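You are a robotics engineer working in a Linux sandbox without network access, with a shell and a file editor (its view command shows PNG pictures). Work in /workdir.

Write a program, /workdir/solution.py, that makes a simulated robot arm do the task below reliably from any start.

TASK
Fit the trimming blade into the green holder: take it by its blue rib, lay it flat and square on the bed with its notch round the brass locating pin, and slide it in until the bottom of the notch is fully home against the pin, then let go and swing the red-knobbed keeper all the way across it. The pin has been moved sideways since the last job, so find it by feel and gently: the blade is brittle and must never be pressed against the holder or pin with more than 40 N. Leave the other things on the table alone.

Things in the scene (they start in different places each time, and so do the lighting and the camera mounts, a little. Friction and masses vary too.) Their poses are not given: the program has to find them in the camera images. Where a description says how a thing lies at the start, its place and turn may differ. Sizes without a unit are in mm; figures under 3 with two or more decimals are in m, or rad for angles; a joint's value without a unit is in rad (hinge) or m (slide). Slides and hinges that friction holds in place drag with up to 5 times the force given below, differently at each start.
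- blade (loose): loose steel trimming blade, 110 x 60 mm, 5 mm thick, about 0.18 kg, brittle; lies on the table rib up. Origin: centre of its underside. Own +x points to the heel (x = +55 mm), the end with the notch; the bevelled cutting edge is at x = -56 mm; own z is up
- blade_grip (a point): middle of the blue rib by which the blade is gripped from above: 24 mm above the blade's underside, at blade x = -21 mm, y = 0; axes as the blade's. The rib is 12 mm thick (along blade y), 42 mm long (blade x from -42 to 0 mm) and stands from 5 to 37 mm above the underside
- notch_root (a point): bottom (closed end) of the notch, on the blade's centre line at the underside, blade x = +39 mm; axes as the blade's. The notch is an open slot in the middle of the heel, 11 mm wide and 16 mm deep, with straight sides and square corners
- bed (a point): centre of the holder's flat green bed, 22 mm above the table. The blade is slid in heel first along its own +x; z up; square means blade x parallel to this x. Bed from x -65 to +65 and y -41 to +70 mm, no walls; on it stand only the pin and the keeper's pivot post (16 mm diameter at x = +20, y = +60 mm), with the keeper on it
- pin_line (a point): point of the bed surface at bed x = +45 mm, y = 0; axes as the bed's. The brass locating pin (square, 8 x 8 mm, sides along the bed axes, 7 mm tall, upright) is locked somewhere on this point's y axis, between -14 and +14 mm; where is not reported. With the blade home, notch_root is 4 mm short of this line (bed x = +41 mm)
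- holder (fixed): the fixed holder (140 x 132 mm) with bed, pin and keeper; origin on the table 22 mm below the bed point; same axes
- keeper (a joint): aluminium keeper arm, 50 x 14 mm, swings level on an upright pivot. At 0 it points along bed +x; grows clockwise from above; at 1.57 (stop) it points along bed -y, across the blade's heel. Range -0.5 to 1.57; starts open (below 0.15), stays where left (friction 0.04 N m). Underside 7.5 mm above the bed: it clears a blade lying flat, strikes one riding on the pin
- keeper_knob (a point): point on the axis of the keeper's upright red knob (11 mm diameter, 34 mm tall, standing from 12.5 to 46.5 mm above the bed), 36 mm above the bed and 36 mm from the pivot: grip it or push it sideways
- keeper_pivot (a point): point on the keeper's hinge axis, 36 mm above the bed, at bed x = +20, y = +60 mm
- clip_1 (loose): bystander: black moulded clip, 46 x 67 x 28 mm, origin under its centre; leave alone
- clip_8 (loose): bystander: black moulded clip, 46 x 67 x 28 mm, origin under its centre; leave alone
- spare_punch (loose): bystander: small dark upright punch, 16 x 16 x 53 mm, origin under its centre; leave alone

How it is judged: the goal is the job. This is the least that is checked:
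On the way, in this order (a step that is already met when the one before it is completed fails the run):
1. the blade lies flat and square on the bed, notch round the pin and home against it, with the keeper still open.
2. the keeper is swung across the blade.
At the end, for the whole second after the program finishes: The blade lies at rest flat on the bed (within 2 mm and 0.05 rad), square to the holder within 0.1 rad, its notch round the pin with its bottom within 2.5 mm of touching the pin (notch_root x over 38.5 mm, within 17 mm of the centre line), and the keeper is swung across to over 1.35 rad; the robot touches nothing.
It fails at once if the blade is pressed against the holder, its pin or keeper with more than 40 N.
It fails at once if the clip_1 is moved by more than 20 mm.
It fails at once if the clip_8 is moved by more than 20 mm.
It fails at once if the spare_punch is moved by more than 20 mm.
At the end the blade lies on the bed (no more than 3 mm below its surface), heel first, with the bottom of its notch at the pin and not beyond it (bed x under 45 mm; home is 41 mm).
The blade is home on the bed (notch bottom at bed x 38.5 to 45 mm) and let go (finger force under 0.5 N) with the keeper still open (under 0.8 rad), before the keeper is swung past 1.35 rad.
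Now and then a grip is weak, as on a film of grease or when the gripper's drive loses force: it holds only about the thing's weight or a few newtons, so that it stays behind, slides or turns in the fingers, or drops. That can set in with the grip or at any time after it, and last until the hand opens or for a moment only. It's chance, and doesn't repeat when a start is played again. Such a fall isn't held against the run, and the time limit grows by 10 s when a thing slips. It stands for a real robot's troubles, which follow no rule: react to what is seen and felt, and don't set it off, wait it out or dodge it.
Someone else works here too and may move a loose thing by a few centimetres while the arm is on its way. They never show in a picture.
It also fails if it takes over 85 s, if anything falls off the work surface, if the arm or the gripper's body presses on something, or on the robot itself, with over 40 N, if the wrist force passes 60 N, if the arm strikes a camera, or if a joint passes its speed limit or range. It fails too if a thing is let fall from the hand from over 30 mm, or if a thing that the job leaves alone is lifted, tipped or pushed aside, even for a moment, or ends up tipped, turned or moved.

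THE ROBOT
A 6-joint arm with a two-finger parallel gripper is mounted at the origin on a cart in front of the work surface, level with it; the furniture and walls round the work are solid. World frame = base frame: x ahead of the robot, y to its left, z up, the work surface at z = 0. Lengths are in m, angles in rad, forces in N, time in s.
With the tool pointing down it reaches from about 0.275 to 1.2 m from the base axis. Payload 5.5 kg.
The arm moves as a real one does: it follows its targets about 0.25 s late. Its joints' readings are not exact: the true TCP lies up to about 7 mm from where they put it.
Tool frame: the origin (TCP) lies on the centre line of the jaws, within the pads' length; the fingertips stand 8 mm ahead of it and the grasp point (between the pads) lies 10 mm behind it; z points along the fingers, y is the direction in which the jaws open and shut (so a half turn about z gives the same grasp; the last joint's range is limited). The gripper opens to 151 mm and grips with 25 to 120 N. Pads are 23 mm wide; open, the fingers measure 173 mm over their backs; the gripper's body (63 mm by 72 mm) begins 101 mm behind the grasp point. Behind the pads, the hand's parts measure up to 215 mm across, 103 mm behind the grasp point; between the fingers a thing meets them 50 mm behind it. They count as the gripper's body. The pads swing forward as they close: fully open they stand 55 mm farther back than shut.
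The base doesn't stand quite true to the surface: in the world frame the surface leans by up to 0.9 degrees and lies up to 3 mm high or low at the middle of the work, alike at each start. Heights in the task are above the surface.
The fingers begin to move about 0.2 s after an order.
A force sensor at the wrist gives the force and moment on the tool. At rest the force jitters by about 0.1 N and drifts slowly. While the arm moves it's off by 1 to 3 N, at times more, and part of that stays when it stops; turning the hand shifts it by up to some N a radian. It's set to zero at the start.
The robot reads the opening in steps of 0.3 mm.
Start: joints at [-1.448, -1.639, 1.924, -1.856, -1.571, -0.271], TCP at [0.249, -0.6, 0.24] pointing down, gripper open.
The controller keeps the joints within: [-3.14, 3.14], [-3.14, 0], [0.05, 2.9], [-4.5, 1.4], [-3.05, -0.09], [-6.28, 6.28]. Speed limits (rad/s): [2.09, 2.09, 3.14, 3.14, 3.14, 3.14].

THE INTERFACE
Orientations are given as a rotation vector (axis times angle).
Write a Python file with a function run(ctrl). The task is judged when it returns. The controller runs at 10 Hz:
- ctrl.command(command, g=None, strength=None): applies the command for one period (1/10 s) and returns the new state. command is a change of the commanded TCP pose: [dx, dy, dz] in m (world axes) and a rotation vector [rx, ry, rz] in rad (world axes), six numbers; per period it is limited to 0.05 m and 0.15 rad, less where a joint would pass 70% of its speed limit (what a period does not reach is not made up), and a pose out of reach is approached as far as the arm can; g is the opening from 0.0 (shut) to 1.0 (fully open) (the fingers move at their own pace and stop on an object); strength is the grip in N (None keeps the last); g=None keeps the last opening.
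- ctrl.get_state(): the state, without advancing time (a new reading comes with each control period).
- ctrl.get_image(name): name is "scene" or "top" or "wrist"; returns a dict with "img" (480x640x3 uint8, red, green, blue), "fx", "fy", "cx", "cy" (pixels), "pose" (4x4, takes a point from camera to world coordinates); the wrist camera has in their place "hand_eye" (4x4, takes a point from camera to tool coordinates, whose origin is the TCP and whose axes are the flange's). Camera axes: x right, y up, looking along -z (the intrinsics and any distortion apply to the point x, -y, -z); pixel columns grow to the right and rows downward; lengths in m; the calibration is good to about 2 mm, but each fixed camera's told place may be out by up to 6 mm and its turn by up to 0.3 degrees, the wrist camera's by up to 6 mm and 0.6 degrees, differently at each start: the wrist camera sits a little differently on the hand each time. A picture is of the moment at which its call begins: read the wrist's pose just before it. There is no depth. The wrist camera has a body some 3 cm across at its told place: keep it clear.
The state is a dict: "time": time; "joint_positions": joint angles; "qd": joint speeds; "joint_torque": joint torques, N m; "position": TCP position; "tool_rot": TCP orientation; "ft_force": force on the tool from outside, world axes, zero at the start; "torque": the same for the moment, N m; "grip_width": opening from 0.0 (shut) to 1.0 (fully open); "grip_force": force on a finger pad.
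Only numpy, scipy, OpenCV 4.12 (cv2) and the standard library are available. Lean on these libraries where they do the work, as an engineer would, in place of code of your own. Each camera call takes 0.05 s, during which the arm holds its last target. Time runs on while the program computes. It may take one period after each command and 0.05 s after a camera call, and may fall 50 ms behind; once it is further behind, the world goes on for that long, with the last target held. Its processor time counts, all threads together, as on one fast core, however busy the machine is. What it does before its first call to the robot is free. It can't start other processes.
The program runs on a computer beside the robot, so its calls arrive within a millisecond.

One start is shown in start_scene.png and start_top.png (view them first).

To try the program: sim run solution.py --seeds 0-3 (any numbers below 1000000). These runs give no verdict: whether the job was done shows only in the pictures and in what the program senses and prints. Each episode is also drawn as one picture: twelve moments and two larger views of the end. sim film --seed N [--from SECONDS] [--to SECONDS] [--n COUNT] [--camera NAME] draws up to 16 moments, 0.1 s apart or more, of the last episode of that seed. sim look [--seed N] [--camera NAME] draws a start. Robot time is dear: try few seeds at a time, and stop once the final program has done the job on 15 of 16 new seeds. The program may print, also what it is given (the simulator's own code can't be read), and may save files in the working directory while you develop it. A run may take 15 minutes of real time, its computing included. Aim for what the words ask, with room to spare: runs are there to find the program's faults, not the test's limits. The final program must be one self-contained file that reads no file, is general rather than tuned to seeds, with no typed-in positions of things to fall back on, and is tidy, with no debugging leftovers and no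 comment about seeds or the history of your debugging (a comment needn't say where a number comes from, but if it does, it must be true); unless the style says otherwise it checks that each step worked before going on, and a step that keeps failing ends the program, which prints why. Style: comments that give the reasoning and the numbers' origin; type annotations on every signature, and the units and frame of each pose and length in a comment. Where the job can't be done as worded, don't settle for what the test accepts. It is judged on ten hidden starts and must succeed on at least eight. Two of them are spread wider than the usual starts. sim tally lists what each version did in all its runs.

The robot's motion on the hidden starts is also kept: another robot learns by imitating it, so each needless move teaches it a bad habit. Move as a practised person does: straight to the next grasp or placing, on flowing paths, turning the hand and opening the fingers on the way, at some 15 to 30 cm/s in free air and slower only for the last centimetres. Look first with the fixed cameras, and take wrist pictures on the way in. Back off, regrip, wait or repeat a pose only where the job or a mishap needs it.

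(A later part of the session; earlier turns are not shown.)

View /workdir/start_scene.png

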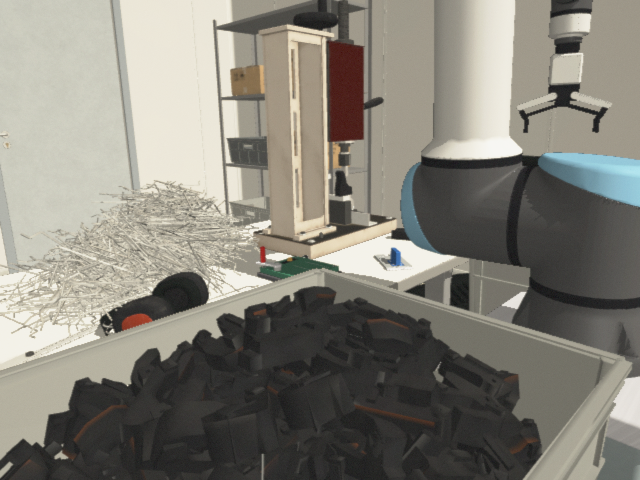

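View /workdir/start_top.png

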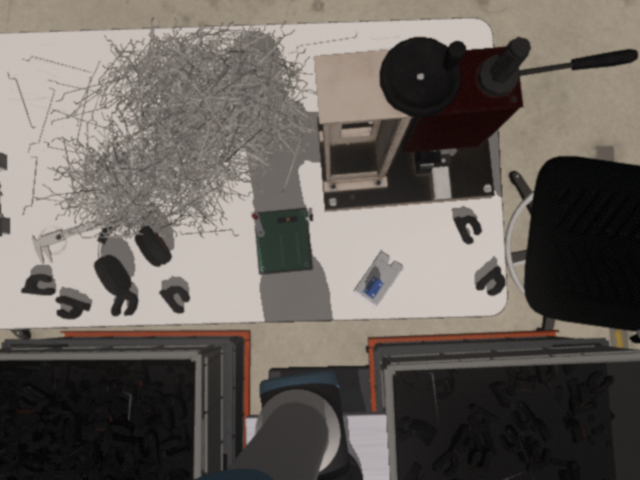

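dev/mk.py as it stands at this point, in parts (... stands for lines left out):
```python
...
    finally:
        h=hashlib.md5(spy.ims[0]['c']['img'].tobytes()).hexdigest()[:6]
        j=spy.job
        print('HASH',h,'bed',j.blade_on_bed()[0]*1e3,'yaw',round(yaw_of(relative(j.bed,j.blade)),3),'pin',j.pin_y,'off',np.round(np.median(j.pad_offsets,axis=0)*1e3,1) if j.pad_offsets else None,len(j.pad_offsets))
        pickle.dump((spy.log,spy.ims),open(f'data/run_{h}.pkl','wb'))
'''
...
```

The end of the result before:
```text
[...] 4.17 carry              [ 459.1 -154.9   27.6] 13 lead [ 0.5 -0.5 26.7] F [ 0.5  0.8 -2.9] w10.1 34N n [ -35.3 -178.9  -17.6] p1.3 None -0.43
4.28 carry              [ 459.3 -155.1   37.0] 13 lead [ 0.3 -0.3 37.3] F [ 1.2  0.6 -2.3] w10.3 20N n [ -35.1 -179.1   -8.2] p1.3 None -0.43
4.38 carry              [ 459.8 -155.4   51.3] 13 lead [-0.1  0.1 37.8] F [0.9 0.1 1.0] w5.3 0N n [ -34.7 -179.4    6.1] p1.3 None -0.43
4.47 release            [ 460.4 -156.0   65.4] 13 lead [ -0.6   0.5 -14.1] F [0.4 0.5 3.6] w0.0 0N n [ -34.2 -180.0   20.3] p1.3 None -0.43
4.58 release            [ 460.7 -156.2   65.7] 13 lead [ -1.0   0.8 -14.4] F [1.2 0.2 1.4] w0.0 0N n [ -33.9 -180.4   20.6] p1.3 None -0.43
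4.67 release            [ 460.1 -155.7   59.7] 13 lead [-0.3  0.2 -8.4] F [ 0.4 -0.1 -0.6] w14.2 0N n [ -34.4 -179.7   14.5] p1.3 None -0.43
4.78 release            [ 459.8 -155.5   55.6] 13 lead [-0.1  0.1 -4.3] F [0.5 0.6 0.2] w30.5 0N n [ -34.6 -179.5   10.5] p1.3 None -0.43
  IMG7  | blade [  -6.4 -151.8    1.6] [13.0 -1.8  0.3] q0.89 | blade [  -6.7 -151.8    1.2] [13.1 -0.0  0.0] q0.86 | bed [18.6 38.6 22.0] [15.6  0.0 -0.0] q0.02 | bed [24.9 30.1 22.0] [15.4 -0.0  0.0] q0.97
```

```bash
cd /workdir; python3 - <<'E'
t=open('solution.py').read()
a=t.index("# -------------------------------------------------------------------------------------------- arm")
t=t[:a]+'''# -------------------------------------------------------------------------------------------- arm

TRAVEL = 0.26  # m/s in free air
CLIMB = 0.20  # m/s up and down
BRAKING = 0.7  # m/s^2; the acceleration allowed is half as much again, so that braking can keep up
LEVER = 0.18  # m/rad: weighs turning against travel, and keeps it under 0.15 rad a period
LAG = 0.24  # s by which the arm trails a steadily moving target


def ramp(error: Array, velocity: Array, top_speed: float) -> Array:
    """Next velocity (m/s) on the way to removing an error (m), braking in time to stop on the spot."""
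    distance = np.linalg.norm(error) + 1e-9
    stoppable = BRAKING * PERIOD * (np.sqrt(0.25 + 2 * distance / (BRAKING * PERIOD ** 2)) - 0.5)
    change = error / distance * min(top_speed, stoppable, distance / PERIOD) - velocity
    return velocity + change * min(1.0, 1.5 * BRAKING * PERIOD / (np.linalg.norm(change) + 1e-9))


class Arm:
    """Moves the tool one period at a time; velocity carries over, so moves flow into each other.

    The tool is steered in six coordinates: its world position (m), and the lean about world x and y
    and the yaw (rad), each times LEVER. Yaw is not wrapped, so the wrist never winds up.
    """

    def __init__(self, ctrl: Any) -> None:
        self.ctrl = ctrl
        self.state: dict[str, Any] = ctrl.get_state()
        self.heading = yaw_of(self.pose)  # rad; goals are reached at the yaw nearest to this
        self.target = self.coordinates(self.pose)
        self.velocity = np.zeros(6)
        self.jaws = self.opening  # m, the opening ordered
        self.force_zero = np.zeros(3)

    @property
    def pose(self) -> Array:
        """Measured pose of the tool."""
        return make_pose(self.state["position"], self.state["tool_rot"])

    @property
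    def opening(self) -> float:
        """Measured opening (m)."""
        return self.state["grip_width"] * FULL_OPENING

    @property
    def force(self) -> Array:
        """Force on the tool since the last tare (N, world axes)."""
        return self.state["ft_force"] - self.force_zero

    @property
    def lead(self) -> Array:
        """Target position less measured position (m, world axes)."""
        return self.target[:3] - self.state["position"]

    def tare(self) -> None:
        """Take the present force as zero; the reading shifts as the arm moves and turns."""
        self.force_zero = np.array(self.state["ft_force"])

    def periods(self, seconds: float, doing: str) -> Iterator[int]:
        """Counts the periods of a step, and raises Failure if it takes longer than it may."""
        deadline = self.state["time"] + seconds
        for count in itertools.count():
            if self.state["time"] > deadline:
                raise Failure(f"took over {seconds:g} s {doing}")
            yield count

    def coordinates(self, pose: Array) -> Array:
        """Steering coordinates of a tool pose."""
        yaw = self.heading + wrap(yaw_of(pose) - self.heading)
        lean = pose[:3, :3] @ (make_pose(rotvec=(0, 0, yaw)) @ DOWN)[:3, :3].T
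        return np.r_[pose[:3, 3], LEVER * Rotation.from_matrix(lean).as_rotvec()[:2], LEVER * yaw]

    def aside(self, goal: Array) -> float:
        """How far (m) the target still is from being straight above a tool pose, turning included."""
        return float(np.linalg.norm(np.delete(self.coordinates(goal) - self.target, 2)))

    def distance(self, goal: Array) -> float:
        """How far (m) the tool really is from a pose, turning included."""
        error = relative(goal, self.pose)
        return float(np.hypot(np.linalg.norm(error[:3, 3]),
                              LEVER * Rotation.from_matrix(error[:3, :3]).magnitude()))

    def step(self, change: Array) -> None:
        """Change the target coordinates over one period."""
        old, new = (Rotation.from_rotvec([*turn[:2], 0]) * Rotation.from_euler("z", turn[2])
                    for turn in (self.target[3:] / LEVER, (self.target + change)[3:] / LEVER))
        self.target, self.velocity = self.target + change, change / PERIOD
        self.state = self.ctrl.command(np.r_[change[:3], (new * old.inv()).as_rotvec()],
                                       self.jaws / FULL_OPENING, GRIP)

    def steer(self, goal: Array, height: float = 0.0, speed: float = TRAVEL, climb: float = CLIMB) -> None:
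        """One period's move towards a height (m) above a tool pose, at up to these speeds (m/s)."""
        error = self.coordinates(goal) - self.target
        error[2] += height
        velocity = np.zeros(6)
        for axes, top_speed in (([0, 1, 3, 4, 5], speed), ([2], climb)):
            velocity[axes] = ramp(error[axes], self.velocity[axes], top_speed)
        self.step(velocity * PERIOD)

    def swoop(self, goal: Array, ceiling: float, floor: float = 0.0) -> None:
        """One period's move up, over and down a steep funnel to a tool pose.

        It travels at `ceiling` above that pose and comes down as far as `floor` above it (m).
        """
        height = max(min(5 * (self.aside(goal) - 2 * MM), ceiling), floor)
        # Travel may start 15 mm short of the height: that much is gained as it gathers way.
        clear = self.target[2] > goal[2, 3] + height - 15 * MM
        self.steer(goal, height, speed=TRAVEL if clear else 0.0)

    def brake(self) -> None:
        """One period of coming smoothly to rest."""
        self.steer(self.pose, speed=0.0, climb=0.0)

    def shift(self, offset: Array) -> None:
        """Shift the target position (m, world axes) over one period."""
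        self.step(np.r_[offset, 0, 0, 0])

    def creep(self, direction: Array, lead: float) -> Array:
        """A period's shift (m, world axes) along a unit direction that keeps to a lead (m).

        The servo yields like a spring of some 15 N/mm, so a short lead bounds the force of a contact.
        """
        stride = lead * PERIOD / LAG
        return direction * np.clip(lead + stride - self.lead @ direction, 0, stride)

    def ease(self) -> None:
        """Draw the target back to where the tool is, which takes the load off a contact."""
        self.shift(-self.lead)
        self.velocity[:] = 0


# -------------------------------------------------------------------------------------------- job

OPEN = 34 * MM  # 11 mm clear of either side of the rib
GRIP = 40.0  # N
# Tool pose in the blade frame: towards the rib's heel end, which is nearest the blade's centre of
# mass, with the fingertips 7 mm above the rib's foot and the camera over the heel.
GRASP = make_pose((-15 * MM, 0, 22 * MM)) @ DOWN
HOVER = 70 * MM  # above the grasp: the fingertips clear the punch (53 mm) and the knob (68.5 mm)
CARRY_HEIGHT = 75 * MM  # of the blade's underside above the table, to clear the same
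START_X = MOUTH_X - 4 * MM  # bed x of the notch root as the blade is laid down
LOOK_EVERY = 3  # periods; no oftener, as each picture holds the target for 0.05 s
BUMP = 12.0  # N: well over the sensor's error in motion, so something is in the way
TRIES = 5


def pitch_of(in_hand: Array) -> float:
    """How far (rad) a blade's heel droops, from its pose in the tool frame."""
    return float(np.arcsin(in_hand[2, 0]))


def pitched(in_hand: Array, angle: float) -> Array:
    """A blade's pose in the tool frame after its heel has risen by an angle (rad) about the pads."""
    return make_pose(PAD_CENTRE, (0, angle, 0)) @ make_pose(-PAD_CENTRE) @ in_hand


def best_of(fits: Iterable[Fit]) -> Fit:
    """The fit that explains most of its outline."""
    return max(fits, key=lambda found: found.quality)


class Job:
    """What is known about the scene, and the steps that do the job."""

    def __init__(self, ctrl: Any) -> None:
        self.ctrl = ctrl
        self.arm = Arm(ctrl)
        view = self.top_view()
        bed, blade = find_bed(view, 0.42), find_blade(view, SURFACE, 0.42, ON_PLANE)
        if bed is None:
            raise Failure("the top camera does not show the green holder with its red knob")
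        if blade is None:
            raise Failure("the top camera does not show the blade's blue rib")
        self.bed, self.blade = bed.pose, blade.pose  # poses as last seen
        self.pin_y: float | None = None  # m, bed frame
        self.keeper = find_keeper(view, self.bed)  # rad
        self.in_hand = np.linalg.inv(GRASP)  # the held blade's pose in the tool frame
        self.as_gripped = self.in_hand  # the same, just after the fingers shut
        self.slipped = False  # since then
        self.pad_offsets: list[Array] = []  # m, tool frame: where the pads seem to be, less where they are

    # ---- looking

    def top_view(self) -> View:
        """A picture from the top camera."""
        shot = self.ctrl.get_image("top")
        return View.of(shot, shot["pose"])

    def wrist_view(self, calibrate: bool = False) -> View:
        """A picture from the wrist camera, whose told place is corrected by where the pads appear."""
        tool, opening = self.arm.pose, self.arm.opening
        shot = self.ctrl.get_image("wrist")
        view = View.of(shot, tool @ shot["hand_eye"])
        if calibrate and abs(opening - OPEN) < MM:
            seen = fit(view, pads(opening), tool, UNTURNED, (16, 6, 2))
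            if seen.quality > GOOD_FIT:
                self.pad_offsets.append(relative(tool, seen.pose)[:3, 3])
        if self.pad_offsets:
            view.pose = tool @ make_pose(-np.median(self.pad_offsets, axis=0)) @ shot["hand_eye"]
        view.blockers = placed(pads(opening) + links(opening), tool)
        return view

    def see_loose_blade(self, view: View) -> bool:
        """Update the pose of the blade, which may have been moved or dropped; False if it is not seen."""
        best = fit(view, BLADE, self.blade, FREE, (10, 4, 2))
        x, y, _ = apply(relative(SURFACE, self.blade), GRASP[:3, 3])
        for height in (0, BED_HEIGHT):
            if best.quality < 0.75:
                found = find_blade(view, SURFACE @ make_pose((x, y, height)), 0.15, FREE)
                if found is not None and found.quality > best.quality + 0.05:
                    best = found
        if best.quality < GOOD_FIT:
            return False
        # A small tilt is the picture's noise, a large one a blade that lies propped on something.
        flat = tilt_of(relative(SURFACE, best.pose)) < 0.07
        self.blade = fit(view, BLADE, levelled(best.pose), LEVEL, (3, 2)).pose if flat else best.pose
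        return True

    def see_held_blade(self, view: View) -> None:
        """Update the blade's pose in the hand, and note whether it has slipped."""
        tool = self.arm.pose
        seen = fit(view, BLADE, tool @ self.in_hand, HELD, (8, 4, 2))
        if seen.quality < 0.7:
            # A slipping blade pitches about the pads, which may take it out of the fit's reach.
            seen = best_of([seen, *(fit(view, BLADE, tool @ pitched(self.in_hand, angle), HELD, (16, 8, 4, 2))
                                    for angle in (0.25, 0, -0.25, -0.5))])
        if seen.quality < GOOD_FIT:
            self.slipped = True
            return
        self.blade, self.in_hand = seen.pose, relative(tool, seen.pose)
        moved = relative(self.as_gripped, self.in_hand)
        self.slipped |= tilt_of(moved) > 0.07 or np.linalg.norm(moved[:3, 3]) > 3.5 * MM

    def see_holder(self, view: View) -> bool:
        """Update the bed's pose, the pin's place and the keeper's angle; False if the bed is not seen."""
        view.blockers += placed(BLADE, self.blade)
        seen = fit(view, BED, self.bed, LEVEL, (3, 2))
        if seen.quality < 0.6:  # the top camera and the arm can disagree by two centimetres
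            seen = best_of([seen, fit(view, BED, self.bed, LEVEL, (30, 15, 6, 2))])
        if seen.quality < 0.3:
            return False
        self.bed = levelled(seen.pose)
        pin_y, keeper = find_pin(view, self.bed), find_keeper(view, self.bed)
        self.pin_y = self.pin_y if pin_y is None else pin_y
        self.keeper = self.keeper if keeper is None else keeper
        return True

    def feel_grip(self) -> None:
        """Note a grip that has gone weak, and raise Mishap if the fingers have shut on nothing."""
        if self.arm.opening < 6 * MM:  # half the rib's thickness
            raise Mishap("the blade is not between the fingers")
        self.slipped |= self.arm.state["grip_force"] < GRIP / 4

    def find_blade_again(self) -> None:
        """Find the blade after letting go: from here, else from higher up, else with the top camera."""
        view = self.wrist_view()
        if not self.see_loose_blade(view):
            self.withdraw(0.12)
            view = self.wrist_view()
            if not self.see_loose_blade(view):
                found = find_blade(self.top_view(), SURFACE, 0.42, ON_PLANE)
                if found is None:
                    raise Failure("no camera shows the blade any more")
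                self.blade = found.pose
        if np.linalg.norm(relative(self.bed, self.blade)[:2, 3]) < 0.1:
            self.see_holder(view)

    def lies_in_line(self) -> bool:
        """Whether the blade, as last seen, lies flat and square on the bed with its notch facing the pin."""
        local = relative(self.bed, self.blade)
        x, y, z = apply(local, NOTCH_ROOT)
        miss = abs(y) - PIN_RANGE if self.pin_y is None else abs(y - self.pin_y)
        return (abs(z) < 3 * MM and tilt_of(local) < 0.05 and abs(yaw_of(local)) < 0.05
                and miss < 3 * MM and START_X - 15 * MM < x < HOME_X + 2 * MM)

    def is_home(self) -> bool:
        """Whether the blade, as last seen, is home against the pin."""
        return self.lies_in_line() and apply(relative(self.bed, self.blade), NOTCH_ROOT)[0] > HOME_X - 1.5 * MM

    # ---- the blade

    def pick(self) -> None:
        """Swoop down on the rib, following the blade in the wrist pictures, and grip it."""
        arm = self.arm
        arm.jaws = OPEN
        # Turn the short way, unless that leaves well over half a turn to make with the blade.
        arm.heading = arm.target[5] / LEVER + wrap(yaw_of(self.blade) - arm.target[5] / LEVER)
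        if abs(arm.heading - yaw_of(self.bed)) > np.pi + 0.3:
            arm.heading = yaw_of(self.bed) + wrap(arm.heading - yaw_of(self.bed))
        arm.tare()
        seen = arm.distance(self.blade @ GRASP) < HOVER
        for count in arm.periods(12, "reaching for the blade"):
            goal = self.blade @ GRASP
            above = arm.pose[2, 3] - goal[2, 3]
            if count % LOOK_EVERY == LOOK_EVERY - 1 and arm.aside(goal) < 0.2 and above > 8 * MM:
                seen = self.see_loose_blade(self.wrist_view(calibrate=True))
                if not seen and arm.distance(goal @ make_pose((0, 0, -HOVER))) < 5 * MM:
                    raise Mishap("the blade is not where it was last seen")
                goal = self.blade @ GRASP
            if arm.distance(goal) < 4 * MM:  # the last millimetres pass while the fingers start
                break
            if arm.force[2] > BUMP:
                arm.ease()
                self.withdraw(HOVER / 2)
                raise Mishap("the fingers came down on something")
            # Coming from afar, glide down at a slope that passes well over the bins.
            glide = np.clip(arm.target[2] - goal[2, 3], HOVER, HOVER + 0.3 * arm.aside(goal))
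            arm.swoop(goal, glide, floor=0.0 if seen else HOVER)
        arm.jaws = 0.0
        for _ in range(8):  # twice the time that shutting takes
            arm.steer(goal)
            if arm.opening < 14 * MM and arm.state["grip_force"] > GRIP / 2:
                break
        self.in_hand = self.as_gripped = np.linalg.inv(GRASP)
        self.see_held_blade(self.wrist_view())
        self.as_gripped, self.slipped = self.in_hand, False
        self.feel_grip()
        if self.slipped or arm.opening > 14 * MM:
            raise Mishap("the fingers have no firm grip on the rib")

    def tool_for(self, blade: Array) -> Array:
        """Tool pose, square to the table, that puts the held blade's notch where a blade pose has it.

        A blade that has pitched in the fingers is taken as it will lie once pressed flat again.
        """
        in_hand = pitched(self.in_hand, pitch_of(self.in_hand)) if self.slipped else self.in_hand
        tool = levelled(blade @ make_pose(rotvec=(0, 0, yaw_of(in_hand)))) @ DOWN
        tool[:3, 3] += apply(blade, NOTCH_ROOT) - apply(tool @ in_hand, NOTCH_ROOT)
        return tool

    def start_pose(self) -> Array:
        """Blade pose from which it is slid home: facing the pin, or the end of its range if it is unseen."""
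        aim = -PIN_RANGE if self.pin_y is None else self.pin_y
        spare = 6 * MM if self.slipped else 0.0  # a slipping blade is not placed as exactly
        return self.bed @ make_pose(np.array([START_X - spare, aim, 0]) - NOTCH_ROOT)

    def carry(self) -> None:
        """Lift the blade, take it over to the holder and lay it on the bed, just short of the pin.

        If it slips while it is still over the place it came from, it goes back down there.
        """
        arm, origin, start = self.arm, self.blade, self.arm.pose
        rise = CARRY_HEIGHT - relative(SURFACE, origin)[2, 3]
        while arm.target[2] < start[2, 3] + rise - 15 * MM and not self.slipped:
            arm.steer(start, rise)
            self.feel_grip()
        self.see_held_blade(self.wrist_view())
        if self.slipped and tilt_of(relative(SURFACE, origin)) < 0.07:
            self.lay_down(lambda: origin, on_bed=False)
        else:
            arm.heading = yaw_of(self.bed)
            self.lay_down(self.start_pose, on_bed=True)
        if self.slipped:
            raise Mishap("the blade slipped in the fingers and was set down")

    def lay_down(self, place: Callable[[], Array], on_bed: bool) -> None:
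        """Bring the held blade over a place, whose pose may be refined on the way, and touch down."""
        arm = self.arm
        margin = 1.5 * MM  # above the expected contact; covers the pictures' error in height
        seen = not on_bed
        arm.tare()
        for count in arm.periods(12, "carrying the blade"):
            self.feel_grip()
            if count % LOOK_EVERY == LOOK_EVERY - 1:
                view = self.wrist_view()
                self.see_held_blade(view)
                if on_bed and arm.aside(self.tool_for(place())) < 0.1:
                    seen = self.see_holder(view) or seen
            goal = self.tool_for(place())
            droop = max(-apply(relative(place(), goal @ self.in_hand), UNDERSIDE)[:, 2].min(), 0.0)
            ceiling = CARRY_HEIGHT - relative(SURFACE, place())[2, 3] + droop
            if seen and arm.aside(goal) < 2 * MM and arm.pose[2, 3] - goal[2, 3] < droop + margin + 1.5 * MM:
                break
            if arm.force[2] > BUMP:
                arm.ease()
                raise Mishap("the blade came down on something")
            arm.swoop(goal, ceiling, floor=droop + margin if seen else ceiling)
        # Pressing a drooping blade flat turns it in the fingers, which takes more force.
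        touch = BUMP if droop > 5 * MM else 2.5
        arm.tare()
        for _ in arm.periods(8, "feeling for the surface"):
            self.feel_grip()
            gap = arm.pose[2, 3] - goal[2, 3]
            if arm.force[2] > touch:
                arm.shift(-0.7 * arm.lead)
                return
            if gap < -4 * MM:
                raise Mishap("the grip gave way as the blade touched down")
            arm.shift(arm.creep(-SURFACE[:3, 2], 0.9 * MM + 0.2 * max(gap - 2 * margin, 0)))

    def notch(self) -> Array:
        """Position (m, bed frame) of the held blade's notch root."""
        return apply(relative(self.bed, self.arm.pose @ self.in_hand), NOTCH_ROOT)

    def slide(self, lead: float, across: float, floor: float) -> Array:
        """One period of sliding the blade on the bed; returns the force on it (N, bed axes).

        It creeps forward with a lead and shifts sideways by `across` (both m), bearing on the bed
        with about 2 N but never sinking below the world height `floor` (m).
        """
        arm, axes = self.arm, self.bed[:3, :3]
        # A fifth of the servo's compliance each period is as fast as its lag allows.
        rise = np.clip((arm.force @ axes[:, 2] - 2.0) * 0.013 * MM, -0.1 * MM, 0.2 * MM)
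        arm.shift(arm.creep(axes[:, 0], lead) + axes @ (0, across, max(rise, floor - arm.target[2])))
        self.feel_grip()
        return arm.force @ axes

    def slide_home(self) -> None:
        """Slide the blade forward until the bottom of its notch is felt against the pin."""
        arm = self.arm
        floor = arm.target[2] - MM
        force = np.zeros(3)
        for count in arm.periods(25, "sliding the blade home"):
            if count % (2 * LOOK_EVERY) == 0:
                view = self.wrist_view()
                self.see_held_blade(view)
                self.see_holder(view)
            if self.slipped:
                raise Mishap("the blade slipped in the fingers")
            x, y, _ = self.notch()
            if x > HOME_X + 3 * MM:
                raise Mishap("the pin was not felt at the bottom of the notch")
            if force[0] < -5.0:  # N: clear of the drag on the bed
                if x > HOME_X - 3 * MM:
                    arm.ease()
                    return
                if abs(x - MOUTH_X) > 3 * MM:
                    arm.ease()
                    raise Mishap("the blade jammed on its way in")
                self.feel_for_pin(floor)
                force = np.zeros(3)
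                continue
            if x < MOUTH_X - 1.5 * MM and self.pin_y is not None:
                across = 0.5 * (self.pin_y - y - arm.lead @ self.bed[:3, 1])
            else:  # give way to the sides of the notch
                across = 0.03 * MM * force[1]
            # Slow wherever the pin may be met: at the heel, and at the bottom of the notch.
            free = (HOME_X if x > MOUTH_X + MM else MOUTH_X) - x - 2 * MM
            force = self.slide(1.3 * MM + 0.5 * max(free, 0), np.clip(across, -MM, MM), floor)

    def feel_for_pin(self, floor: float) -> None:
        """With the heel bearing lightly on the pin, run it sideways until the notch slips over the pin."""
        arm = self.arm
        blocked_x, blocked_y, _ = self.notch()
        ends = [PIN_RANGE + 2 * MM, -PIN_RANGE - 2 * MM]  # bed y
        if self.pin_y is not None:  # the aim was only just off, so try close by first
            ends = [blocked_y + 4 * MM, blocked_y - 4 * MM, *ends]
        for end in ends:
            side = np.sign(end - self.notch()[1])
            for _ in arm.periods(8, "feeling for the pin"):
                x, y, _ = self.notch()
                if x > blocked_x + 0.8 * MM:
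                    self.pin_y = y
                    arm.shift(-self.bed[:3, 1] * (arm.lead @ self.bed[:3, 1]))
                    return
                if side * (end - y) < 0:
                    break
                # At 6 mm/s the notch's 3 mm of play takes half a second to pass the pin.
                if np.linalg.norm(self.slide(0.8 * MM, side * 0.6 * MM, floor)) > 2 * BUMP:
                    arm.ease()
                    raise Mishap("the blade caught while feeling for the pin")
        arm.ease()
        raise Mishap("the notch did not find the pin")

    def release(self) -> None:
        """Let go of the blade."""
        arm = self.arm
        arm.jaws = OPEN
        for _ in arm.periods(3, "opening the fingers"):
            if arm.opening > OPEN - 12 * MM:
                return
            arm.brake()

    def fit_blade(self) -> None:
        """Get the blade home and let go, gripping it afresh wherever a mishap has left it."""
        for _ in range(TRIES):
            try:
                in_line = self.lies_in_line()
                self.pick()
                if not in_line:
                    self.carry()
                self.slide_home()
            except Mishap as mishap:
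                print(f"{self.arm.state['time']:.1f} s: {mishap}")
            self.release()
            self.find_blade_again()
            if self.is_home():
                return
        raise Failure(f"the blade is not home after {TRIES} tries")

    # ---- the keeper

    def pusher(self, angle: float, gap: float = 0.0) -> Array:
        """Tool pose with the shut fingers a gap (m) behind the knob at a keeper angle (rad)."""
        radial = np.array([np.cos(angle), -np.sin(angle)])
        forward = np.array([radial[1], -radial[0]])
        standoff = 17 * MM + gap  # half a pad's width and the knob's radius
        tips = 26 * MM  # above the bed: clear of the keeper's arm, with 20 mm of the knob to push on
        return self.bed @ make_pose((*(PIVOT + KNOB_ARM * radial - standoff * forward), tips + TIP_AHEAD)) @ DOWN

    def swing_keeper(self) -> None:
        """Reach behind the knob and push it round with shut fingers until the stop is felt.

        Pushing leaves the knob free to follow its own arc, which a grip would not.
        """
        arm, angle = self.arm, self.keeper
        behind = self.pusher(angle, gap=7 * MM)
        over = 32 * MM  # puts the fingertips 11 mm above the knob and 21 mm above the rib
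        arm.tare()
        for _ in arm.periods(6, "reaching behind the knob"):
            if arm.distance(behind) < 6 * MM:
                break
            if np.linalg.norm(arm.force) > BUMP:
                raise Mishap("the fingers met something on their way behind the knob")
            if arm.target[2] > behind[2, 3] + over - 10 * MM:  # off the rib before the fingers start
                arm.jaws = 0.0
            arm.swoop(behind, over)
        last = KEEPER_STOP - 2.5 * MM / KNOB_ARM  # from here on it creeps
        for _ in arm.periods(6, "swinging the keeper"):
            if angle == last and arm.distance(self.pusher(last)) < 2.5 * MM:
                break
            if np.linalg.norm(arm.force) > BUMP + 6:  # the hinge itself drags with up to 5.6 N
                raise Mishap("the keeper is blocked")
            arm.steer(self.pusher(angle))
            angle = min(angle + min(0.2, 0.05 + 0.5 * (last - angle)), last)
        for _ in arm.periods(4, "feeling for the keeper's stop"):
            beyond = -relative(self.pusher(KEEPER_STOP), arm.pose)[0, 3]
            if arm.force @ self.bed[:3, 0] > 9.0 or beyond > 5 * MM:
                return
            arm.shift(arm.creep(-self.bed[:3, 0], 1.5 * MM))

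    def withdraw(self, height: float) -> None:
        """Rise by a height (m) with the fingers open, so that the camera sees between them."""
        arm = self.arm
        goal = make_pose((0, 0, height)) @ arm.pose
        arm.jaws = OPEN
        for _ in arm.periods(4, "withdrawing"):
            arm.steer(goal)
            if arm.distance(goal) < 5 * MM:
                return

    def close_keeper(self) -> None:
        """Swing the keeper across, withdraw, and check the finished job."""
        for _ in range(TRIES):
            try:
                self.swing_keeper()
            except Mishap as mishap:
                print(f"{self.arm.state['time']:.1f} s: {mishap}")
            self.arm.ease()
            self.withdraw(HOVER)
            view = self.wrist_view()
            if not (self.see_loose_blade(view) and self.see_holder(view) and self.is_home()):
                raise Failure("the blade is no longer seen to be home")
            if self.keeper > KEEPER_STOP - 0.12:
                return
        raise Failure(f"the keeper stays at {self.keeper:.2f} rad")


def run(ctrl: Any) -> None:
    """Do the job, and print how it ended."""
    try:
        job = Job(ctrl)
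        job.fit_blade()
        job.close_keeper()
    except Failure as failure:
        print(f"stopped: {failure}")
    else:
        notch_x = apply(relative(job.bed, job.blade), NOTCH_ROOT)[0]
        print(f"done: notch root at bed x = {notch_x / MM:.1f} mm, keeper at {job.keeper:.2f} rad")
'''
t=t.replace("Callable, NamedTuple","Callable, Iterable, Iterator, NamedTuple")
t=t.replace("UNTURNED = np","HELD = np.array([1, 1, 50, 1e3, 30, 0.1])  # the pads let a blade pitch but not roll\nUNTURNED = np")
open('solution.py','w').write(t)
E
sed -i "s/j.blade_on_bed()\[0\]\*1e3/np.round(apply(relative(j.bed,j.blade),NOTCH_ROOT)*1e3,1)/" dev/mk.py
dev/go.sh 1; python3 dev/show.py 1 3.5 99
```

```text
seed 1: ran (14.52 s, 0.12 s of it while the program computed)
  peaks (forces smoothed over 0.04 s; joint_speed as a share of its limit): {'wrist_N': 51.34, 'joint_speed': 0.22}
  printed:
    12.3 s: the keeper is blocked
    stopped: the blade is no longer seen to be home
    HASH 8883e9 bed [38.8  1.1 -1.2] yaw 0.001 pin 0.0014133333333333333 off [-2.5 -4.2 -1.1] 4
seed 1 drawn, picture: /workdir/pics/film_55_1.png
1 run
3.58 pick               [ 459.3 -155.0   25.3] 13 lead [ 0.1  0.0 -0.8] F [ 0.7  0.8 -0.2] w34.1 0N n [ -35.4 -179.0  -20.4] p-0.0 None -0.43
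3.67 pick               [ 459.4 -155.0   24.8] 13 lead [ 0.0  0.0 -0.4] F [ 0.6  0.8 -0.2] w19.6 0N n [ -35.3 -179.0  -20.9] p-0.0 None -0.43
3.77 pick               [ 459.7 -155.3   25.0] 13 lead [-0.3  0.4 -0.6] F [-1.1  2.6  7.8] w9.8 40N n [ -35.1 -179.5  -20.6] p-0.0 None -0.43
  IMG5  | blade [  -5.3 -151.8    1.9] [13.1  0.0 -0.0] q0.92
3.92 carry              [ 459.6 -155.2   25.2] 13 lead [ 0.1 -0.1  9.7] F [ 0.6  0.6 -2.6] w9.8 40N n [ -34.8 -179.3  -19.9] p0.0 None -0.43
4.03 carry              [ 459.2 -154.8   28.3] 13 lead [ 0.5 -0.5 26.7] F [-0.7  1.4 -3.9] w9.8 40N n [ -35.2 -178.8  -16.9] p0.0 None -0.43
4.12 carry              [ 459.3 -155.0   37.6] 13 lead [ 0.4 -0.3 37.3] F [ 0.2  0.3 -2.9] w9.8 40N n [ -35.0 -178.9   -7.6] p0.0 None -0.43
4.22 carry              [ 459.8 -155.3   51.9] 13 lead [-0.0  0.0 37.9] F [ 0.6 -0.2 -3.0] w9.8 40N n [ -34.6 -179.2    6.7] p0.0 None -0.43
  IMG6  | blade [  -4.9 -151.5   29.3] [13.1 -0.2  0.0] q0.79
4.38 carry/lay_down     [ 460.2 -155.3   73.5] 13 lead [ 0.1 10.5 24.7] F [-0.0 -0.3  2.7] w9.8 40N n [ -33.8 -179.2   29.2] p-0.2 None -0.43
4.47 carry/lay_down     [ 460.4 -151.6   84.1] 13 lead [ 1.1 27.7 14.9] F [-0.7 -0.7  2.1] w9.8 40N n [ -32.5 -175.6   39.7] p-0.2 None -0.43
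  IMG7  | blade [  -4.5 -147.7   60.7] [13.3 -0.1 -0.0] q0.75
4.62 carry/lay_down     [ 461.3 -136.7   93.6] 13 lead [ 1.8 38.8  6.4] F [ 0.6 -0.9  1.9] w9.8 40N n [ -28.1 -161.2   48.1] p-0.1 None -0.43
4.72 carry/lay_down     [ 462.3 -121.8   96.7] 13 lead [ 2.3 49.7  3.3] F [-0.2 -0.7  2.3] w9.8 40N n [ -23.1 -146.9   51.0] p-0.1 None -0.43
4.83 carry/lay_down     [ 463.7 -101.9   98.3] 14 lead [ 2.5 55.8  1.6] F [-0.1  0.6  0.7] w9.8 40N n [ -16.4 -127.8   52.5] p-0.1 None -0.43
  IMG8  | blade [ -1.8 -97.9  72.7] [13.9 -0.4 -0.0] q0.78 | bed [18.4 39.0 23.8] [15.3  0.0  0.0] q0.04 | bed [24.9 30.7 21.9] [15.5  0.0 -0.0] q0.87
4.97 carry/lay_down     [465.8 -70.0  99.4] 14 lead [ 5.2 48.0  2.6] F [-1.1  0.2  2.0] w9.8 40N n [-10.6 -87.3  51.9] p-0.4 None -0.43
5.08 carry/lay_down     [468.0 -50.4 100.2] 14 lead [ 6.5 45.6  1.7] F [-1.1  1.4  1.0] w9.8 40N n [ -3.2 -68.6  52.6] p-0.4 None -0.43
5.17 carry/lay_down     [470.8 -31.3 101.0] 15 lead [ 5.7 37.0  1.0] F [-0.5  0.5  1.5] w9.8 40N n [  4.6 -50.8  53.2] p-0.4 None -0.43
  IMG9  | blade [  5.2 -27.0  74.9] [14.8 -0.3  0.0] q0.91 | bed [25.3 30.7 21.7] [15.5 -0.0 -0.0] q0.84
5.33 carry/lay_down     [474.2  -9.1 101.5] 15 lead [ 0.1 27.3  0.2] F [-0.9  1.0  1.8] w9.8 40N n [ 13.3 -29.9  53.7] p-0.3 1.4 -0.49
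5.42 carry/lay_down     [474.8   2.3 101.3] 15 lead [ -1.4  21.0 -10.3] F [-0.2  0.7  1.0] w9.8 40N n [ 17.0 -19.0  53.4] p-0.3 1.4 -0.49
5.53 carry/lay_down     [474.7  11.4  97.6] 15 lead [ -1.2  11.8 -26.6] F [0.5 1.3 3.3] w9.8 40N n [ 19.3 -10.1  49.7] p-0.3 1.4 -0.49
  IMG10  | blade [ 9.2 15.7 72.3] [15.4 -0.9  0.0] q0.91 | bed [25.4 30.9 22.0] [15.5 -0.0 -0.0] q0.85
5.67 carry/lay_down     [474.0  19.0  83.5] 15 lead [ -0.7   4.5 -26.6] F [0.2 1.4 1.2] w9.8 40N n [20.6 -3.0 36.8] p-0.9 1.4 -0.49
5.78 carry/lay_down     [473.8  21.2  72.8] 15 lead [ -0.4   2.3 -23.0] F [-0.1  1.5  0.8] w9.8 40N n [20.9 -0.8 26.0] p-0.9 1.4 -0.49
5.88 carry/lay_down     [473.5  22.4  63.0] 15 lead [ -0.2   1.1 -13.2] F [-0.4  1.0  0.4] w9.8 40N n [21.0  0.4 16.2] p-0.9 1.4 -0.49
  IMG11  | blade [ 7.4 26.7 35.4] [15.4 -0.3  0.0] q0.92 | bed [25.7 30.8 22.4] [15.5 -0.0 -0.0] q0.87
6.03 carry/lay_down     [473.2  23.2  54.4] 15 lead [ 1.0 -0.1 -2.7] F [-0.4  0.8  0.6] w9.8 40N n [20.1  1.7  4.7] p-0.3 1.4 -0.49
6.12 carry/lay_down     [473.4  23.3  52.5] 15 lead [ 0.8 -0.2 -0.8] F [-0.1  1.0  0.9] w9.8 40N n [20.3  1.8  2.8] p-0.3 1.4 -0.49
6.22 carry/lay_down     [473.7  23.3  51.9] 15 lead [ 0.5 -0.1 -0.6] F [-0.3  0.2  0.3] w9.8 40N n [20.6  1.7  2.2] p-0.3 1.4 -0.49
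6.33 carry/lay_down     [473.8  23.3  51.6] 15 lead [ 0.3 -0.1 -0.6] F [-0.5  0.0  0.1] w9.8 40N n [20.7  1.6  1.9] p-0.3 1.4 -0.49
6.42 carry/lay_down     [473.9  23.2  51.3] 15 lead [ 0.2 -0.1 -0.7] F [-0.3  0.2  0.4] w9.8 40N n [20.8  1.5  1.6] p-0.3 1.4 -0.49
6.53 carry/lay_down     [474.0  23.2  51.0] 15 lead [ 0.2 -0.1 -0.7] F [-0.3 -0.3  0.2] w9.8 40N n [20.8  1.5  1.3] p-0.3 1.4 -0.49
6.62 carry/lay_down     [474.0  23.2  50.6] 15 lead [ 0.2 -0.1 -0.7] F [-0.0  0.1  0.3] w9.8 40N n [20.8  1.5  0.9] p-0.3 1.4 -0.49
6.72 carry/lay_down     [474.0  23.2  50.3] 15 lead [ 0.2 -0.1 -0.8] F [-0.3 -0.2  0.5] w9.8 40N n [20.9  1.5  0.5] p-0.3 1.4 -0.49
6.83 carry/lay_down     [474.0  23.2  49.9] 15 lead [ 0.2 -0.0 -0.7] F [-0.2  0.1  0.3] w9.8 40N n [20.8  1.5  0.1] p-0.3 1.4 -0.49
6.92 carry/lay_down     [474.0  23.2  49.5] 15 lead [ 0.2 -0.1 -0.7] F [-0.2  0.2  0.3] w9.8 40N n [20.9  1.5 -0.2] p-0.3 1.4 -0.49
7.03 carry/lay_down     [474.0  23.2  49.2] 15 lead [ 0.1 -0.0 -0.8] F [-0.2 -0.0  1.5] w9.8 40N n [20.9  1.5 -0.5] p-0.3 1.4 -0.49
7.12 carry/lay_down     [474.2  23.2  49.0] 15 lead [-0.0  0.0 -1.0] F [-1.4  0.8  7.5] w9.8 41N n [21.1  1.4 -0.7] p-0.3 1.4 -0.49
7.22 carry/lay_down     [474.5  23.1  48.9] 15 lead [-0.3  0.1 -0.2] F [-2.4  1.0 11.6] w9.8 42N n [21.3  1.2 -0.8] p-0.3 1.4 -0.49
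  IMG12  | blade [ 8.4 27.3 21.6] [15.6 -0.3 -0.0] q0.90 | bed [25.7 30.8 22.0] [15.5 -0.0 -0.0] q0.84
7.38 slide_home/slide   [474.6  23.0  49.0] 15 lead [ 0.4  0.3 -0.1] F [-2.3  0.6  9.7] w9.8 41N n [21.5  1.2 -0.1] p-0.3 1.4 -0.5
7.47 slide_home/slide   [474.8  23.1  49.0] 15 lead [ 1.1  0.5 -0.1] F [-1.9 -0.2  7.5] w9.8 41N n [21.7  1.2 -0.1] p-0.3 1.4 -0.5
7.58 slide_home/slide   [475.2  23.3  49.0] 15 lead [1.4 0.6 0.0] F [-1.7 -0.3  5.6] w9.8 41N n [22.1  1.2 -0.1] p-0.3 1.4 -0.5
7.67 slide_home/slide   [475.8  23.5  49.0] 15 lead [1.6 0.5 0.0] F [-1.1 -0.7  4.2] w9.8 40N n [22.7  1.3 -0.1] p-0.3 1.4 -0.5
7.78 slide_home/slide   [476.4  23.7  49.0] 15 lead [1.3 0.4 0.1] F [-0.7 -0.4  3.6] w9.8 40N n [23.4  1.4 -0.1] p-0.3 1.4 -0.5
7.88 slide_home/slide   [477.0  23.9  49.0] 15 lead [1.2 0.4 0.0] F [-0.5 -0.3  2.5] w9.8 40N n [24.0  1.4 -0.1] p-0.3 1.4 -0.5
  IMG13  | blade [10.9 28.1 21.7] [15.5  0.0  0.0] q0.91 | bed [25.7 30.8 22.1] [15.5 -0.0 -0.0] q0.85
8.03 slide_home/slide   [477.6  24.1  49.0] 15 lead [1.1 0.3 0.1] F [-0.4 -0.2  2.2] w9.8 40N n [24.6  1.4 -0.4] p0.0 1.4 -0.49
8.12 slide_home/slide   [478.1  24.2  49.0] 15 lead [1.2 0.3 0.1] F [-0.2 -0.5  2.3] w9.8 40N n [25.1  1.4 -0.4] p0.0 1.4 -0.49
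8.22 slide_home/slide   [478.5  24.3  49.1] 15 lead [1.2 0.3 0.0] F [-0.5 -0.3  2.1] w9.8 40N n [25.6  1.4 -0.4] p0.0 1.4 -0.49
8.32 slide_home/slide   [479.0  24.5  49.1] 15 lead [1.3 0.3 0.1] F [-0.6 -0.2  2.1] w9.8 40N n [26.1  1.4 -0.4] p0.0 1.4 -0.49
8.43 slide_home/slide   [479.6  24.6  49.1] 15 lead [3.8 1.0 0.1] F [-0.8 -0.4  2.1] w9.8 40N n [26.7  1.4 -0.4] p0.0 1.4 -0.49
8.53 slide_home/slide   [480.9  25.0  49.1] 15 lead [5.5 1.5 0.1] F [-1.1 -0.1  2.1] w9.8 40N n [28.1  1.4 -0.4] p0.0 1.4 -0.49
  IMG14  | blade [14.8 29.2 21.8] [15.5  0.1  0.0] q0.92 | bed [25.9 30.9 22.1] [15.5 -0.0 -0.0] q0.85
8.68 slide_home/slide   [484.0  25.8  49.2] 15 lead [ 5.2  1.5 -0.0] F [-1.2 -0.3  2.6] w9.8 40N n [31.1  1.3 -0.3] p0.1 1.4 -0.49
8.78 slide_home/slide   [486.1  26.3  49.2] 15 lead [ 5.1  1.4 -0.0] F [-0.7 -0.2  2.7] w9.8 40N n [33.2  1.3 -0.3] p0.1 1.4 -0.49
8.88 slide_home/slide   [488.1  26.9  49.2] 15 lead [3.6 1.0 0.0] F [-0.9 -0.3  2.9] w9.8 40N n [35.4  1.3 -0.3] p0.1 1.4 -0.49
8.97 slide_home/slide   [489.8  27.4  49.2] 15 lead [2.6 0.7 0.0] F [-1.2 -0.2  2.3] w9.8 40N n [37.1  1.3 -0.3] p0.1 1.4 -0.49
9.07 slide_home/slide   [491.0  27.7  49.2] 15 lead [1.9 0.5 0.0] F [-0.8 -0.4  2.3] w9.8 40N n [38.3  1.3 -0.3] p0.1 1.4 -0.49
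9.18 slide_home/slide   [491.8  27.9  49.2] 15 lead [1.4 0.4 0.0] F [-0.6 -0.5  2.5] w9.8 40N n [39.2  1.3 -0.3] p0.1 1.4 -0.49
  IMG15  | blade [25.6 32.2 21.7] [15.5 -0.0  0.0] q0.94 | bed [25.8 30.9 22.0] [15.5 -0.0 -0.0] q0.80
9.32 slide_home/slide   [492.6  28.1  49.2] 15 lead [1.0 0.2 0.0] F [-0.8 -0.1  2.5] w9.8 40N n [40.0  1.3 -0.4] p-0.0 1.4 -0.5
9.43 slide_home/slide   [492.9  28.2  49.2] 15 lead [1.2 0.3 0.1] F [-6.4  0.6  8.1] w9.8 41N n [40.3  1.3 -0.4] p-0.0 1.4 -0.5
9.53 slide_home         [493.0  28.2  49.2] 15 lead [-0.1 -0.0  0.0] F [-11.2   1.1  13.3] w9.8 42N n [40.4  1.3 -0.5] p-0.0 1.4 -0.5
9.62 release            [492.9  28.2  49.2] 15 lead [-0.1  0.0  0.0] F [-8.5  0.5 10.8] w9.8 41N n [40.3  1.2 -0.5] p-0.0 1.4 -0.5
9.72 release            [492.9  28.1  49.2] 15 lead [0.0 0.0 0.0] F [-5.4 -0.3  7.4] w9.8 41N n [40.3  1.2 -0.4] p-0.0 1.4 -0.5
9.82 release            [493.0  28.2  49.2] 15 lead [-0.1 -0.0 -0.0] F [-0.4 -0.2  2.4] w24.0 0N n [40.4  1.3 -0.4] p-0.0 1.4 -0.5
  IMG16  | blade [26.6 32.4 21.4] [15.5 -0.5  0.5] q0.87 | blade [26.6 32.3 21.2] [15.7 -0.0  0.0] q0.87 | bed [25.8 30.8 22.0] [15.5 -0.0 -0.0] q0.80
9.97 swing_keeper       [492.8  28.2  49.5] 15 lead [ 0.1 -0.0 10.2] F [-0.2  0.1 -1.2] w34.1 0N n [40.2  1.5 -0.0] p-0.0 1.5 -0.5
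10.07 swing_keeper       [492.7  28.3  53.0] 15 lead [ 0.2 -0.1 24.8] F [ 0.9 -0.3 -1.3] w34.1 0N n [40.1  1.5  3.5] p-0.0 1.5 -0.5
10.18 swing_keeper       [492.9  28.6  61.7] 15 lead [ 2.4  9.8 27.2] F [ 0.5 -0.2 -0.1] w34.1 0N n [40.5  1.9 12.1] p-0.0 1.5 -0.5
10.28 swing_keeper       [494.1  32.1  72.5] 15 lead [ 5.9 26.8 19.6] F [-0.2 -2.7  0.8] w34.1 0N n [42.6  4.9 23.0] p-0.0 1.5 -0.5
10.38 swing_keeper       [496.8  41.7  81.4] 15 lead [ 9.2 42.4 10.8] F [ 0.2 -1.8  0.6] w34.1 0N n [47.8 13.6 31.8] p-0.0 1.5 -0.5
10.47 swing_keeper       [500.8  57.7  86.7] 15 lead [10.7 49.8  5.4] F [ 0.9 -1.6 -0.2] w19.6 0N n [55.9 28.0 37.0] p-0.0 1.5 -0.5
10.57 swing_keeper       [505.6  77.3  89.7] 15 lead [ 9.8 46.7  2.5] F [ 0.6  0.1 -1.2] w3.6 0N n [65.8 45.6 39.8] p-0.0 1.5 -0.5
10.68 swing_keeper       [510.0  96.6  91.1] 15 lead [ 7.6 37.1  1.1] F [-0.4 -0.2 -0.1] w0.0 0N n [75.2 63.1 41.0] p-0.0 1.5 -0.5
10.78 swing_keeper       [513.6 112.6  91.4] 15 lead [ 4.5 23.2 -9.8] F [0.1 2.1 0.6] w0.0 0N n [82.9 77.6 41.2] p-0.0 1.5 -0.5
10.88 swing_keeper       [516.0 123.5  88.3] 15 lead [  2.1  12.3 -20.9] F [0.5 0.8 1.0] w-0.0 0N n [88.2 87.4 38.0] p-0.0 1.5 -0.5
10.97 swing_keeper       [517.3 129.6  80.9] 15 lead [  0.8   6.1 -20.6] F [1.1 0.2 0.8] w-0.0 0N n [91.0 92.9 30.5] p-0.0 1.5 -0.5
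11.07 swing_keeper       [517.6 132.8  72.4] 15 lead [  0.4   2.9 -12.2] F [-0.4  0.6  0.3] w-0.0 0N n [92.2 95.9 22.0] p-0.0 1.5 -0.5
11.18 swing_keeper       [517.8 134.4  66.5] 15 lead [ 0.3  1.4 -6.3] F [ 0.1 -0.1 -0.4] w-0.0 0N n [92.7 97.3 16.1] p-0.0 1.5 -0.5
11.28 swing_keeper       [517.9 135.1  63.3] 15 lead [ 0.2  0.6 -3.1] F [ 0.4  0.1 -0.7] w-0.0 0N n [93.0 97.9 12.8] p-0.0 1.5 -0.5
11.38 swing_keeper       [518.1 135.2  61.6] 15 lead [ 4.8 -4.5 -1.5] F [ 0.5  0.2 -0.3] w0.0 0N n [93.2 98.0 11.1] p-0.0 1.5 -0.5
11.47 swing_keeper       [519.8 133.9  60.8] 15 lead [10.0 -6.6 -0.7] F [ 0.2 -0.3 -0.8] w-0.0 0N n [94.4 96.3 10.4] p-0.0 1.5 -0.5
11.57 swing_keeper       [523.5 131.4  60.5] 15 lead [12.5 -8.7 -0.4] F [-0.1  0.2 -0.4] w-0.0 0N n [97.3 92.8 10.1] p-0.0 1.5 -0.5
11.68 swing_keeper       [528.2 128.0  60.2] 15 lead [ 13.0 -11.3  -0.1] F [-1.9  1.1 -0.7] w-0.0 1N n [101.0  88.3   9.8] p-0.0 1.5 -0.5
11.78 swing_keeper       [533.4 123.6  60.1] 15 lead [ 11.7 -13.7  -0.0] F [-1.4  2.0 -0.6] w-0.0 1N n [104.8  82.6   9.6] p-0.0 1.5 -0.5
11.88 swing_keeper       [538.3 118.1  59.9] 15 lead [  9.4 -15.8   0.0] F [-2.4  2.3  0.4] w-0.0 1N n [108.0  76.1   9.5] p-0.0 1.5 -0.5
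11.97 swing_keeper       [542.2 111.8  59.8] 15 lead [  6.5 -17.4   0.1] F [-2.3  1.2  0.3] w-0.0 1N n [110.1  69.0   9.4] p-0.0 1.5 -0.5
12.07 swing_keeper       [544.8 104.9  59.6] 15 lead [  3.3 -18.3   0.2] F [-2.9  4.2 -0.9] w-0.0 2N n [110.8  61.6   9.3] p-0.0 1.5 -0.5
12.18 swing_keeper       [545.7  97.6  59.3] 15 lead [  0.2 -18.7   0.5] F [-8.4  8.7  1.6] w-0.0 4N n [109.7  54.4   8.9] p-0.0 1.5 -0.5
12.28 swing_keeper       [544.5  90.7  58.6] 15 lead [ -2.2 -18.8   1.1] F [-19.4  22.9  13.6] w0.0 11N n [106.6  48.0   8.3] p-0.0 1.5 -0.5
12.38                    [542.1  85.3  58.1] 16 lead [2.4 5.3 0.5] F [-26.4  36.8  25.9] w0.0 20N n [102.9  43.6   7.7] p-0.0 1.5 -0.5
12.47 withdraw           [541.4  85.5  58.3] 16 lead [ 0.7 -0.2 10.8] F [-22.3  29.0  20.1] w0.0 15N n [102.3  44.0   7.9] p-0.0 1.5 -0.5
12.57 withdraw           [540.6  86.2  61.0] 16 lead [ 1.6 -0.8 28.1] F [-2.2  7.3 -6.2] w-0.0 3N n [101.6  44.9  10.6] p-0.0 1.5 -0.5
12.68 withdraw           [542.3  85.5  71.6] 15 lead [-0.1 -0.1 37.5] F [ 1.7  1.7 -0.4] w14.2 1N n [103.1  43.8  21.3] p-0.0 1.5 -0.5
12.78 withdraw           [542.8  85.2  86.2] 15 lead [-0.7  0.2 36.0] F [-0.3 -0.5  0.6] w30.5 0N n [103.7  43.4  35.9] p-0.0 1.5 -0.5
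12.88 withdraw           [542.9  85.2 101.2] 16 lead [-0.8  0.1 26.9] F [ 0.9 -0.5 -0.2] w34.1 0N n [103.9  43.5  50.8] p-0.0 1.5 -0.5
12.97 withdraw           [542.9  85.2 113.1] 15 lead [-0.8  0.1 14.9] F [ 0.9 -0.2  1.4] w34.1 0N n [103.9  43.6  62.8] p-0.0 1.5 -0.5
13.07 withdraw           [542.7  85.2 120.6] 16 lead [-0.6  0.1  7.5] F [0.4 0.6 0.3] w34.1 0N n [103.8  43.8  70.3] p-0.0 1.5 -0.5
13.18 withdraw           [542.5  85.3 124.5] 16 lead [-0.4  0.1  3.6] F [0.3 0.4 0.3] w34.1 0N n [103.6  43.9  74.1] p-0.0 1.5 -0.5
  IMG17  | blade [25.3 32.1 20.5] [15.6 -1.2 -0.4] q0.93 | blade [25.1 32.1 21.2] [15.6 -0.0 -0.0] q0.88 | bed [25.6 31.2 22.3] [15.5  0.0  0.0] q0.89
```

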